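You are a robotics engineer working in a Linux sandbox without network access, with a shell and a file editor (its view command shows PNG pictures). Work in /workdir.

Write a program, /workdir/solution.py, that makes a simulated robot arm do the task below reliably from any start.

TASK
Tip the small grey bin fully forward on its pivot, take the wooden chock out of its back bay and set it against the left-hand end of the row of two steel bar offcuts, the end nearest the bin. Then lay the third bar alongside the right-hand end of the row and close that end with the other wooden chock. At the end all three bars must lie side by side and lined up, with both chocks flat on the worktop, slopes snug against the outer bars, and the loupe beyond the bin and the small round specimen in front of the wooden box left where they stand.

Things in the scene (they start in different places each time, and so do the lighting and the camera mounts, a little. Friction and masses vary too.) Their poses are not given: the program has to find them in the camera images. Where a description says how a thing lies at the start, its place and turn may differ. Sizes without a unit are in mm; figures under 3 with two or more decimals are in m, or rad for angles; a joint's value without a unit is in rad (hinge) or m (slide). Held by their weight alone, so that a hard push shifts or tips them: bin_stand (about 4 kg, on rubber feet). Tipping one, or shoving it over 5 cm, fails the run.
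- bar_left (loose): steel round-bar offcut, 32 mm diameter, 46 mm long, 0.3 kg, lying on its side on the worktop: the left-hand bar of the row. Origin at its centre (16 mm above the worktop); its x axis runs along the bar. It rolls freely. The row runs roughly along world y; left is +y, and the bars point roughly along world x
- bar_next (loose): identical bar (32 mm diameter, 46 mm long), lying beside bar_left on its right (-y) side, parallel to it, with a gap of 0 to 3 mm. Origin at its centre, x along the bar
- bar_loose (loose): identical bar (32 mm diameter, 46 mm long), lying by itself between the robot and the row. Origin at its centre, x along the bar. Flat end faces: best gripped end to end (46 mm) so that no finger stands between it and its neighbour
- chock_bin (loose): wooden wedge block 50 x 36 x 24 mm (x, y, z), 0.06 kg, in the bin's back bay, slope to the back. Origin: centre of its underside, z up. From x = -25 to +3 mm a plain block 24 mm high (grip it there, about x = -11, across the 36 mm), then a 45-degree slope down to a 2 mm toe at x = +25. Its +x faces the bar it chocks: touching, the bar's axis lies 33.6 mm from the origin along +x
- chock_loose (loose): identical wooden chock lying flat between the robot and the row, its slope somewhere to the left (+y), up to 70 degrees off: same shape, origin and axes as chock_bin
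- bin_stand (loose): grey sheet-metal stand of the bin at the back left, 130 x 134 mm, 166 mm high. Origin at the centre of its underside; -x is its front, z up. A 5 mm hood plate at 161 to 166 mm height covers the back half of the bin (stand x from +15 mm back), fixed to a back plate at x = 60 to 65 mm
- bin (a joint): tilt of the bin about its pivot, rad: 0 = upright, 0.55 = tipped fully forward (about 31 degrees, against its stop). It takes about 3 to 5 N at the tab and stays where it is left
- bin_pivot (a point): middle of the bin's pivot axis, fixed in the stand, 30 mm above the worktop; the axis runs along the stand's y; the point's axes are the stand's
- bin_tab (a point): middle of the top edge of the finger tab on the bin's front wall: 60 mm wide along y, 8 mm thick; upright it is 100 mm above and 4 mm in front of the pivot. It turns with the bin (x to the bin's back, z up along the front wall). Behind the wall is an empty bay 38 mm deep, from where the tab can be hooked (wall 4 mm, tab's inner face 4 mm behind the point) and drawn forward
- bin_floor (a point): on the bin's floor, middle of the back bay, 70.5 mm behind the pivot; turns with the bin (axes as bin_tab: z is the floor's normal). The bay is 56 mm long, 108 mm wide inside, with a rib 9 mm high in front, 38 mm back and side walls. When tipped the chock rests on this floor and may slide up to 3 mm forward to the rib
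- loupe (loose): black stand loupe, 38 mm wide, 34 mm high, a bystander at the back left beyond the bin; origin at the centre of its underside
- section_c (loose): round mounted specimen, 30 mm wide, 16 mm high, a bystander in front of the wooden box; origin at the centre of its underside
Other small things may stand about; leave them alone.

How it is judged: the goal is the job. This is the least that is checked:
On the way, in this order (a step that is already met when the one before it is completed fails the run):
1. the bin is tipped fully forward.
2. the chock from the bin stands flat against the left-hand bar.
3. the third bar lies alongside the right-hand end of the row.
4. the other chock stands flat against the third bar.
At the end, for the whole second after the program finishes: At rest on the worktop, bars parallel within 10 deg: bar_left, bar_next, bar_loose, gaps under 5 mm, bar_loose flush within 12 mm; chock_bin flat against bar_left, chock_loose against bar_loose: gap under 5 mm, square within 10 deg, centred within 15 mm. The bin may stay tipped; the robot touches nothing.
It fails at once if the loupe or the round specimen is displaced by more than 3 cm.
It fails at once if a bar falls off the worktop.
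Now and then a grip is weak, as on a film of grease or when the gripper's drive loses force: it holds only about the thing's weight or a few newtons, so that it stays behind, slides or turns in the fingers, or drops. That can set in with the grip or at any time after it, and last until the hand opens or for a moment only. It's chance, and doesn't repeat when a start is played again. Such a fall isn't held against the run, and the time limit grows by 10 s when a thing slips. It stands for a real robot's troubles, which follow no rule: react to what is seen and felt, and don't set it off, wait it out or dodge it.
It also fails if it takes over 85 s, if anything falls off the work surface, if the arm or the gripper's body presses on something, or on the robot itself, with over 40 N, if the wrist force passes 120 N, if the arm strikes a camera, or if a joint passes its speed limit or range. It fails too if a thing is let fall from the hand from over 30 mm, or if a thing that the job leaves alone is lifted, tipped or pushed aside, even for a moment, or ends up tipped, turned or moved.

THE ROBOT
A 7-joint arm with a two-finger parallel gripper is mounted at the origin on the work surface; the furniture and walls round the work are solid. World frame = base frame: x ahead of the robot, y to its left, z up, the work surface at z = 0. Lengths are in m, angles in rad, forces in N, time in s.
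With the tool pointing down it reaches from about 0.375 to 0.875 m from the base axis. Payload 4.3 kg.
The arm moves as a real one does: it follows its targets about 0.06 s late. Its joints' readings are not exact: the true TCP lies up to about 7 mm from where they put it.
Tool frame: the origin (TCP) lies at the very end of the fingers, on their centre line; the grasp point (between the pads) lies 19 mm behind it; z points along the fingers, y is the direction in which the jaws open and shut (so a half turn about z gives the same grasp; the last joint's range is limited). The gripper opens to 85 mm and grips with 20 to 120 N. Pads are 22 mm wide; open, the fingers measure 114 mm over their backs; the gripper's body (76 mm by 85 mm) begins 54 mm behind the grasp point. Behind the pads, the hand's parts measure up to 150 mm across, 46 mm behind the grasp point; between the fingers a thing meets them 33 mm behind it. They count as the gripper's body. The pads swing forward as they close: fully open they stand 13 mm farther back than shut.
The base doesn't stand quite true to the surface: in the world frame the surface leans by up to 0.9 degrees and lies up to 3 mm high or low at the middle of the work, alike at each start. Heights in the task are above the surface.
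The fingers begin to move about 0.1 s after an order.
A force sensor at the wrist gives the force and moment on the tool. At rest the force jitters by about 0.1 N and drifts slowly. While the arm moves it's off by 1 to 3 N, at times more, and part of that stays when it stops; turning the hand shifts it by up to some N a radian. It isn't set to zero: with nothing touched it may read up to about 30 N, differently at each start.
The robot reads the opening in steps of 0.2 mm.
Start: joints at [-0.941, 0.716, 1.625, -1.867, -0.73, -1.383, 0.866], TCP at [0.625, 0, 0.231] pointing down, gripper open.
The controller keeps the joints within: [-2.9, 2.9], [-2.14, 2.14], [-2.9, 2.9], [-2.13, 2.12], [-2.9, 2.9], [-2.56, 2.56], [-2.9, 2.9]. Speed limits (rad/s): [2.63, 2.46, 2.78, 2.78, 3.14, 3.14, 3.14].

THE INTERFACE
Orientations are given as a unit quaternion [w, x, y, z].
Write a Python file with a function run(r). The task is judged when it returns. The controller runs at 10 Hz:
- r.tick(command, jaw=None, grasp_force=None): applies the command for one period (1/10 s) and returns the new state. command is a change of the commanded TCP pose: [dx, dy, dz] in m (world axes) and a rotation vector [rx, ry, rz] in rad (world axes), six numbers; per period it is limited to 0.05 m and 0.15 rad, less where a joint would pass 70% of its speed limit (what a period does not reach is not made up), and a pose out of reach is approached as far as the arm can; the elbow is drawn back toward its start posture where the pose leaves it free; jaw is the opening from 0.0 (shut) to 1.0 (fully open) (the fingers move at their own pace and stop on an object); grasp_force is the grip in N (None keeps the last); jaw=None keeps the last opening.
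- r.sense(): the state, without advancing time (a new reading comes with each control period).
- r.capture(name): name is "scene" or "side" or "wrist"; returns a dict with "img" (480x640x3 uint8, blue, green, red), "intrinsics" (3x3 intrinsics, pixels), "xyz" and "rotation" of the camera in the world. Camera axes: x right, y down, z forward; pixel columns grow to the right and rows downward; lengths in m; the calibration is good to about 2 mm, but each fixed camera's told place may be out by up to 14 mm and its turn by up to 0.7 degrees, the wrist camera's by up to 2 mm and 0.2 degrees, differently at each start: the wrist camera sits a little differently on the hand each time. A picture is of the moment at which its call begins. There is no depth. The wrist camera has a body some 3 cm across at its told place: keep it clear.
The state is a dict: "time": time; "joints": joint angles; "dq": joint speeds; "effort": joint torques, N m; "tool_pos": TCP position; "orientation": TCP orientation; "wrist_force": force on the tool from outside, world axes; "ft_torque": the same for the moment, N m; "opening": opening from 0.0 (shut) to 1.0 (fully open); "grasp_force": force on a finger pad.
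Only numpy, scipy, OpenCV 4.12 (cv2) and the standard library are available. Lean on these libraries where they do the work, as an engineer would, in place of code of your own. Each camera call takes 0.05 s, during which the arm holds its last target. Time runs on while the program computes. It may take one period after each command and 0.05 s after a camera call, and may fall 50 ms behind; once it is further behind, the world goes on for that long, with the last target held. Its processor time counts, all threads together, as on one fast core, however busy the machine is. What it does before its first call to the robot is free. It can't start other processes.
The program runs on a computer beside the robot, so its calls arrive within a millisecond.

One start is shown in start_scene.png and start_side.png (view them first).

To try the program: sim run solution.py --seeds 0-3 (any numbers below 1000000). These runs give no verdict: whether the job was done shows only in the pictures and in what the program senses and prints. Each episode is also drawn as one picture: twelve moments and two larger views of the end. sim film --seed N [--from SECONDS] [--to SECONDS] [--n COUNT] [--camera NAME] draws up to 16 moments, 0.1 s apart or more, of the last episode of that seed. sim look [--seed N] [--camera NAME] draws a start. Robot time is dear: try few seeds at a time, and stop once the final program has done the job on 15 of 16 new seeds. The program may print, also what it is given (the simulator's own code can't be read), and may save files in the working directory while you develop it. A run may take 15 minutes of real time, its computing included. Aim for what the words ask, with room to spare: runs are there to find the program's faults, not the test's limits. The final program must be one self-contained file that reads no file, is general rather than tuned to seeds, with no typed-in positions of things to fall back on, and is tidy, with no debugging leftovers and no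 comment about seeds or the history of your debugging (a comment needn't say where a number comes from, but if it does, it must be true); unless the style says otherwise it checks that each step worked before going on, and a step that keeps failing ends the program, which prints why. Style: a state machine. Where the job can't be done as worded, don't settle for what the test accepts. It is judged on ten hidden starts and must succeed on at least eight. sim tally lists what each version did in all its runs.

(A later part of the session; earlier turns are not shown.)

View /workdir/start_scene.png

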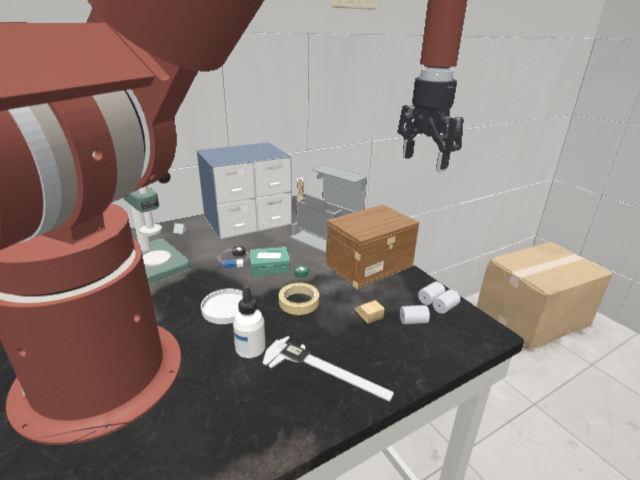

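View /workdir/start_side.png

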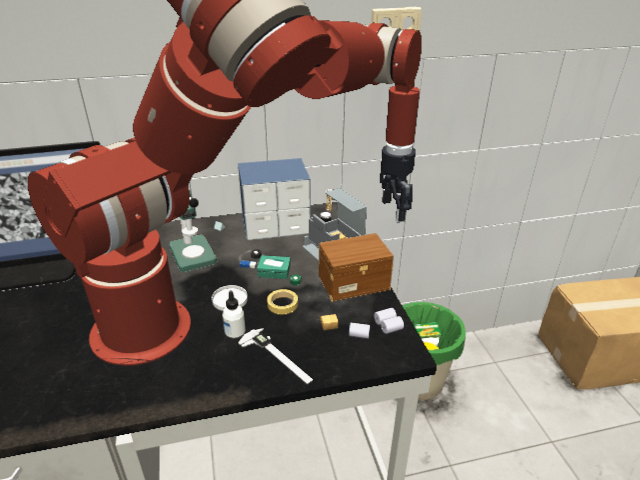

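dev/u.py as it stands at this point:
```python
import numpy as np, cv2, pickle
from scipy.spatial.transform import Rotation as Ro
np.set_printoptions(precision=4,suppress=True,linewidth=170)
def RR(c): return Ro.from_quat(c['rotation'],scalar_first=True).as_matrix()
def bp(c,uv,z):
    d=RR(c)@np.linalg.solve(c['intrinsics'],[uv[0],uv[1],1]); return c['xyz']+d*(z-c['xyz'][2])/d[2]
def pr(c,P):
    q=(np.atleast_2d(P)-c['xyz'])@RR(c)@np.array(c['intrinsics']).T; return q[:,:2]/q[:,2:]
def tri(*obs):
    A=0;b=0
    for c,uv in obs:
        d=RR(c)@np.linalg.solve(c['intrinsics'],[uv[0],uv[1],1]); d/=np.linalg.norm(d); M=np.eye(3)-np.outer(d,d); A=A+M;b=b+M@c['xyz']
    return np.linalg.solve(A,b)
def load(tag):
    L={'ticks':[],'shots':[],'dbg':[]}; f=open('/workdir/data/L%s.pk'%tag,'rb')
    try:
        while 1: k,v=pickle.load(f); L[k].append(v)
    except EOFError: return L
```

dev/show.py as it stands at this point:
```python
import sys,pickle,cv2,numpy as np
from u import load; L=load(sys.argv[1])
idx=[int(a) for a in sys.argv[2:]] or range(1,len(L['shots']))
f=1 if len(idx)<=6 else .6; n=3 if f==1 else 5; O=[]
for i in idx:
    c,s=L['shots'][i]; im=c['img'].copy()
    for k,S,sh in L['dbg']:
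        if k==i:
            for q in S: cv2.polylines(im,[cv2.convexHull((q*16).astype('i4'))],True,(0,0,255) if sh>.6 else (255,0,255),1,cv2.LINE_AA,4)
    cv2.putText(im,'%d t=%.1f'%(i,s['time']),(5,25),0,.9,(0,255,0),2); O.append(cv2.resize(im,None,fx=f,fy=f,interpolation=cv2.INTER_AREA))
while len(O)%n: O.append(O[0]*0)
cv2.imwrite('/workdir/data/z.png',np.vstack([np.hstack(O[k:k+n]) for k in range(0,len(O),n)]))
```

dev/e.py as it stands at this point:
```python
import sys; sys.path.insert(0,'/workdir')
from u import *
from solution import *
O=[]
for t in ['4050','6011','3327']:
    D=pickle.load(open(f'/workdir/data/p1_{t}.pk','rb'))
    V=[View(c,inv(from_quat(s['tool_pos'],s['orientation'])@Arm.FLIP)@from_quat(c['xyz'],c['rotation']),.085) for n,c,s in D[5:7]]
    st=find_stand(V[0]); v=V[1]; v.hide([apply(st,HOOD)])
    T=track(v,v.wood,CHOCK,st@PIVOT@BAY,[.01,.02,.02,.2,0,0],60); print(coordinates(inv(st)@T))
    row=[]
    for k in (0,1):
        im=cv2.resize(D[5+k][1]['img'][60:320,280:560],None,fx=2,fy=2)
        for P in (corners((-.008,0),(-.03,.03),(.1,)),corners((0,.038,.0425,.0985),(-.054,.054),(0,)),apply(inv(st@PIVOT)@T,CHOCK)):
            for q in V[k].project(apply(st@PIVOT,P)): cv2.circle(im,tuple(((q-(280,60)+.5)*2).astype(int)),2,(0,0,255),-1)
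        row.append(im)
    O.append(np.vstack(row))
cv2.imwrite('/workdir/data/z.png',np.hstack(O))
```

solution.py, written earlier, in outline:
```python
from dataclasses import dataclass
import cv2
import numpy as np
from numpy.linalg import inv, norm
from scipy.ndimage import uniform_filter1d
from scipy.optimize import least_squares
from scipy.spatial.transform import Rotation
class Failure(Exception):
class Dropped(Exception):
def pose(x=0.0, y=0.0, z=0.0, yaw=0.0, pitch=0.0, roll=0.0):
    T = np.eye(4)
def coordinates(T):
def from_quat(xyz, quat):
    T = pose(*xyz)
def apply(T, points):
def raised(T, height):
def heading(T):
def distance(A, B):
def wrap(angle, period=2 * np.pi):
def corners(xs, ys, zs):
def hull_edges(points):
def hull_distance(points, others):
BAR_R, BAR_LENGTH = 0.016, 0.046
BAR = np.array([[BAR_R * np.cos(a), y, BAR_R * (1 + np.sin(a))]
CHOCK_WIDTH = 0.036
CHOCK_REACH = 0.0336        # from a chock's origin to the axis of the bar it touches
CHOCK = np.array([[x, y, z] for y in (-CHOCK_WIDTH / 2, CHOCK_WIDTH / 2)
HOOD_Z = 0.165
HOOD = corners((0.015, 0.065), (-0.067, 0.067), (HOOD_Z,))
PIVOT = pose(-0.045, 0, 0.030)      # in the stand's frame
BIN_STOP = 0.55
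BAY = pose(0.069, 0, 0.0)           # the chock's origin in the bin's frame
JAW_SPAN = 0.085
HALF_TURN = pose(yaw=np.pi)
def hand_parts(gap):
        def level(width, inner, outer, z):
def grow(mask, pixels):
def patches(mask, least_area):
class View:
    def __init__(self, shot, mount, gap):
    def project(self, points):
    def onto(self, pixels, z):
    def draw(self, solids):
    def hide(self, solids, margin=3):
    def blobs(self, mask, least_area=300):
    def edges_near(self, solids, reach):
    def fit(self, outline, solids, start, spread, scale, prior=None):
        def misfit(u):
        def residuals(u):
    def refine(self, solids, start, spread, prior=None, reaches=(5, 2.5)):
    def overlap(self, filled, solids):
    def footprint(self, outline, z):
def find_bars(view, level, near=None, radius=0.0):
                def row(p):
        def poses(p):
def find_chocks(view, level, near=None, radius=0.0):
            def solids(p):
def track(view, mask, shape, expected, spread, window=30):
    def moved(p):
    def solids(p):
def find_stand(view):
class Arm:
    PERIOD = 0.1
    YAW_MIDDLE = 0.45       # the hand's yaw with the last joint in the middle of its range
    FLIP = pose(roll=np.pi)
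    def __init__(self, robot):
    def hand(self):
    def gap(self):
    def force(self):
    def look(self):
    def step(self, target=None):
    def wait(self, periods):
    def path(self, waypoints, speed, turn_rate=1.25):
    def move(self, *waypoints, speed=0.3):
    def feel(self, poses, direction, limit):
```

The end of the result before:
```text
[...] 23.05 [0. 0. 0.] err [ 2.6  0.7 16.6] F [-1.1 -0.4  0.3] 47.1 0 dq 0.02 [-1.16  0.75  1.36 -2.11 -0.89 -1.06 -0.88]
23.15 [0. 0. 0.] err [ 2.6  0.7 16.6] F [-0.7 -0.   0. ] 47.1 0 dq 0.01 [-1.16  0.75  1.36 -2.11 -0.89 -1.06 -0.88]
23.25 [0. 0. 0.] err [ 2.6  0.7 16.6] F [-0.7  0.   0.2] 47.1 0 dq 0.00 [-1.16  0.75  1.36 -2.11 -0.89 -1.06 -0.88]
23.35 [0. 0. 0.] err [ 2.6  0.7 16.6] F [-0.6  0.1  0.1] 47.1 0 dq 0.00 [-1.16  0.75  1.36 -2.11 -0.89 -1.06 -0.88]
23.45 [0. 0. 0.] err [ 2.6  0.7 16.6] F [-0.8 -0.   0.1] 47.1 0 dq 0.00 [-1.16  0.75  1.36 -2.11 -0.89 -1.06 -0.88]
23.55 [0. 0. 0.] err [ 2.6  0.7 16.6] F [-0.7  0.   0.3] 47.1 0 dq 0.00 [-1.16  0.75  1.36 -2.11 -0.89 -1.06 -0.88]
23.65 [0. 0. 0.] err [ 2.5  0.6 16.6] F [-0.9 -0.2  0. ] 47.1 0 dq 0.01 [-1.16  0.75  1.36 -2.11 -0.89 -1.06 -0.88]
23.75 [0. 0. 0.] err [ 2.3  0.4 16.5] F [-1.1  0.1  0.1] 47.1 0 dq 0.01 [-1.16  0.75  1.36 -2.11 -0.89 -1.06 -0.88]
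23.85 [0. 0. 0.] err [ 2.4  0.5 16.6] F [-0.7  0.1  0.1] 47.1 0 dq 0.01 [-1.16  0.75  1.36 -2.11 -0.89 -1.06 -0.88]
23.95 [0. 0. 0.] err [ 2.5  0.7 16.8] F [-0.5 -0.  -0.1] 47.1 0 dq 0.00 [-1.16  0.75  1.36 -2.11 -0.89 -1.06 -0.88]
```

```bash
cd /workdir/dev; cat > kin.py <<'E'
from u import *
from scipy.optimize import least_squares
AX=np.array([[0,0,1],[0,1,0],[0,0,1],[0,1,0],[0,0,1],[0,1,0],[0,0,1.]])
def fk(q,off,sg,Rt=None):
    q=np.atleast_2d(q); R=np.tile(np.eye(3),(len(q),1,1)); p=np.zeros((len(q),3))
    for i in range(7):
        p=p+R@off[i]; R=R@Ro.from_rotvec(np.outer(q[:,i],AX[i]*sg[i])).as_matrix()
    return p+R@off[7],R
if __name__=='__main__':
    import itertools
    T=[s for c,k,s in load('04050')['ticks']][::2]
    Q=np.array([s['joints'] for s in T]);P=np.array([s['tool_pos'] for s in T]);RT=Ro.from_quat([s['orientation'] for s in T],scalar_first=True).as_matrix()
    res=[]
    for sg in itertools.product((1,-1),repeat=7):
        R=fk(Q,np.zeros((8,3)),sg)[1]; D=R.transpose(0,2,1)@RT; res.append((D.std(0).sum(),sg,D.mean(0)))
    res.sort(key=lambda r:r[0]); print(res[:3]); sg=res[0][1]
    r=least_squares(lambda o:np.r_[(fk(Q,o.reshape(8,3),sg)[0]-P).ravel(),o*1e-4],np.zeros(24)); print(r.x.reshape(8,3),np.abs(r.fun).max())
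    pickle.dump((r.x.reshape(8,3),sg,res[0][2]),open('kin.pk','wb'))
E
python3 kin.py; python3 show.py 04050 2 3 4 5 6 7
cat > e.py <<'E'
import sys; sys.path.insert(0,'/workdir')
from u import *
from solution import *
L=load('04050'); c,s=L['shots'][0]; mount=inv(from_quat(s['tool_pos'],s['orientation'])@Arm.FLIP)@from_quat(c['xyz'],c['rotation'])
V=[View(c,mount,s['opening']*.085) for c,s in L['shots']]
st=find_stand(V[1])
for i in (5,6):
    v=V[i]; v.hide([apply(st,HOOD)]); bay=st @ PIVOT @ pose(pitch=-BIN_STOP) @ BAY
    for sp in ([.01,.02,.02,.2,0,0],[.01,.02,.02,.2,.2,0]):
        T=track(v,v.wood,CHOCK,bay,sp,60); print(coordinates(inv(bay)@T))
for i in (7,8,9,10): print([coordinates(T)[:4] for T in find_bars(V[i],0)])
E
python3 e.py
```

View /workdir/data/z.png

```text
[(np.float64(3.575994527878649e-15), (1, 1, 1, -1, 1, -1, 1), array([[-1.    , -0.0001,  0.    ],
       [ 0.0001, -1.    , -0.    ],
       [ 0.    ,  0.    ,  1.    ]])), (np.float64(0.43829395173029695), (1, -1, 1, 1, 1, 1, 1), array([[-0.9831, -0.0005, -0.0595],
       [-0.0004, -1.    ,  0.0015],
       [-0.0595,  0.0015,  0.9831]])), (np.float64(1.8105814995815641), (-1, 1, -1, -1, -1, -1, 1), array([[-0.2281, -0.7489,  0.0072],
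       [ 0.7496, -0.2282, -0.0031],
       [ 0.0013,  0.0041,  0.9991]]))]
[[ 0.     -0.      0.1823]
 [ 0.      0.0553  0.1823]
 [-0.      0.0553  0.2461]
 [ 0.     -0.045   0.2461]
 [-0.     -0.045   0.1956]
 [ 0.     -0.0346  0.1956]
 [ 0.     -0.0346  0.1864]
 [-0.      0.      0.1864]] 2.46054982005507e-05
[-0.0079 -0.0101 -0.0166 -0.0263  0.     -0.    ]
[-0.0052 -0.0073 -0.0037 -0.021   0.3096 -0.    ]
[-0.001  -0.0081 -0.0047  0.0017  0.     -0.    ]
[ 0.0001 -0.0077 -0.0029  0.0071  0.0101 -0.    ]
[array([ 0.5754, -0.1757,  0.003 ,  1.372 ]), array([ 0.5713, -0.2079,  0.0026,  1.3973]), array([ 0.4592, -0.2057,  0.0011,  1.3315])]
[array([ 0.5713, -0.2078,  0.0019,  1.3959]), array([ 0.5754, -0.175 ,  0.0019,  1.3871]), array([ 0.4591, -0.2056,  0.0007,  1.3305])]
[array([ 0.5713, -0.2078,  0.0019,  1.3966]), array([ 0.5754, -0.1751,  0.0019,  1.3869]), array([ 0.4591, -0.2056,  0.0009,  1.3311])]
[array([ 0.4577, -0.2093,  0.0018,  1.3385]), array([ 0.5693, -0.211 ,  0.0007,  1.4038]), array([ 0.5733, -0.1782,  0.0007,  1.3903])]
```

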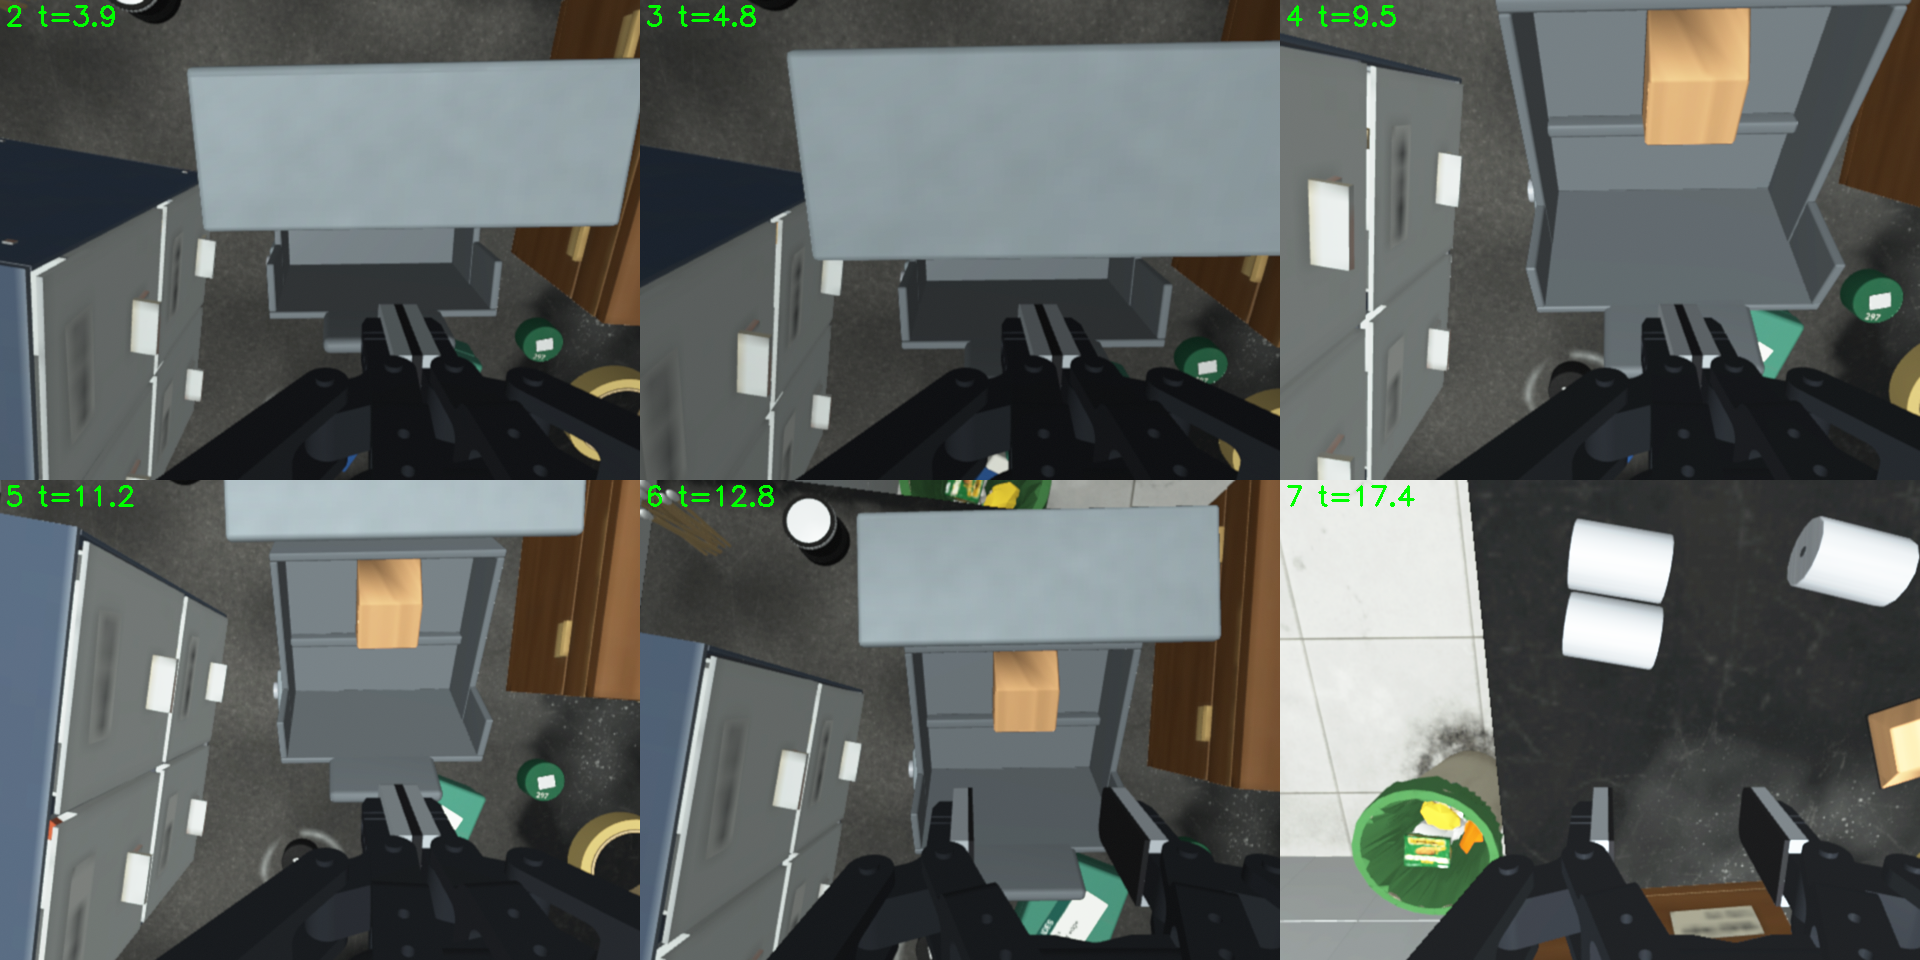

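```bash
cd /workdir/dev; cat >> e.py <<'E'
O=[]
st6=st@pose(*V[6].refine(lambda p:[apply(st@pose(*p),HOOD)],np.zeros(4),[.01,.01,.004,.1],reaches=(10,5,2.5))[0]) if not V[6].hidden.fill(False) else 0
print(coordinates(inv(st)@st6))
for i in (4,5,6):
    im=L['shots'][i][0]['img'].copy(); B=st6@PIVOT@pose(pitch=-.55)
    for P in (corners((-.004,),(-.03,.03),(.1,)),corners((0,.0425),(-.054,.054),(0,)),corners((.0985,),(-.054,.054),(.038,)),apply(BAY@pose(0,-.007),CHOCK),apply(inv(B)@st6,HOOD)):
        for q in V[i].project(apply(B,P)): cv2.circle(im,tuple(q.round().astype(int)),2,(0,0,255),-1)
    O.append(im)
cv2.imwrite('/workdir/data/z.png',np.hstack(O))
E
python3 e.py | tail -1; sim film --seed 2 --from 9.8 --to 13.2 --n 12 --camera wrist
```

View /workdir/data/z.png

View /workdir/pics/part_2_2.png

```text
[ 0.0019 -0.0016  0.0022  0.0028  0.      0.    ]
picture: /workdir/dev/pics/part_0_2.png
```

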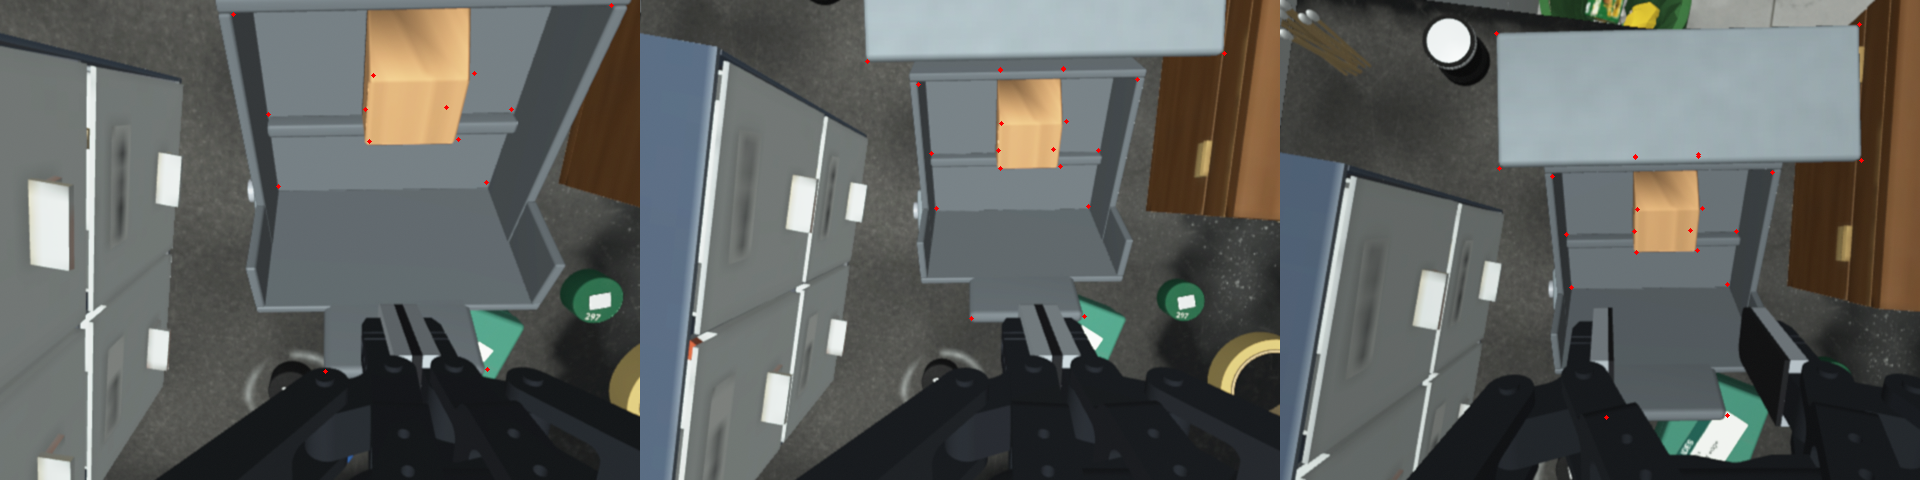

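```text
The path /workdir/pics/part_2_2.png does not exist. Please provide a valid path.
```

View /workdir/dev/pics/part_0_2.png

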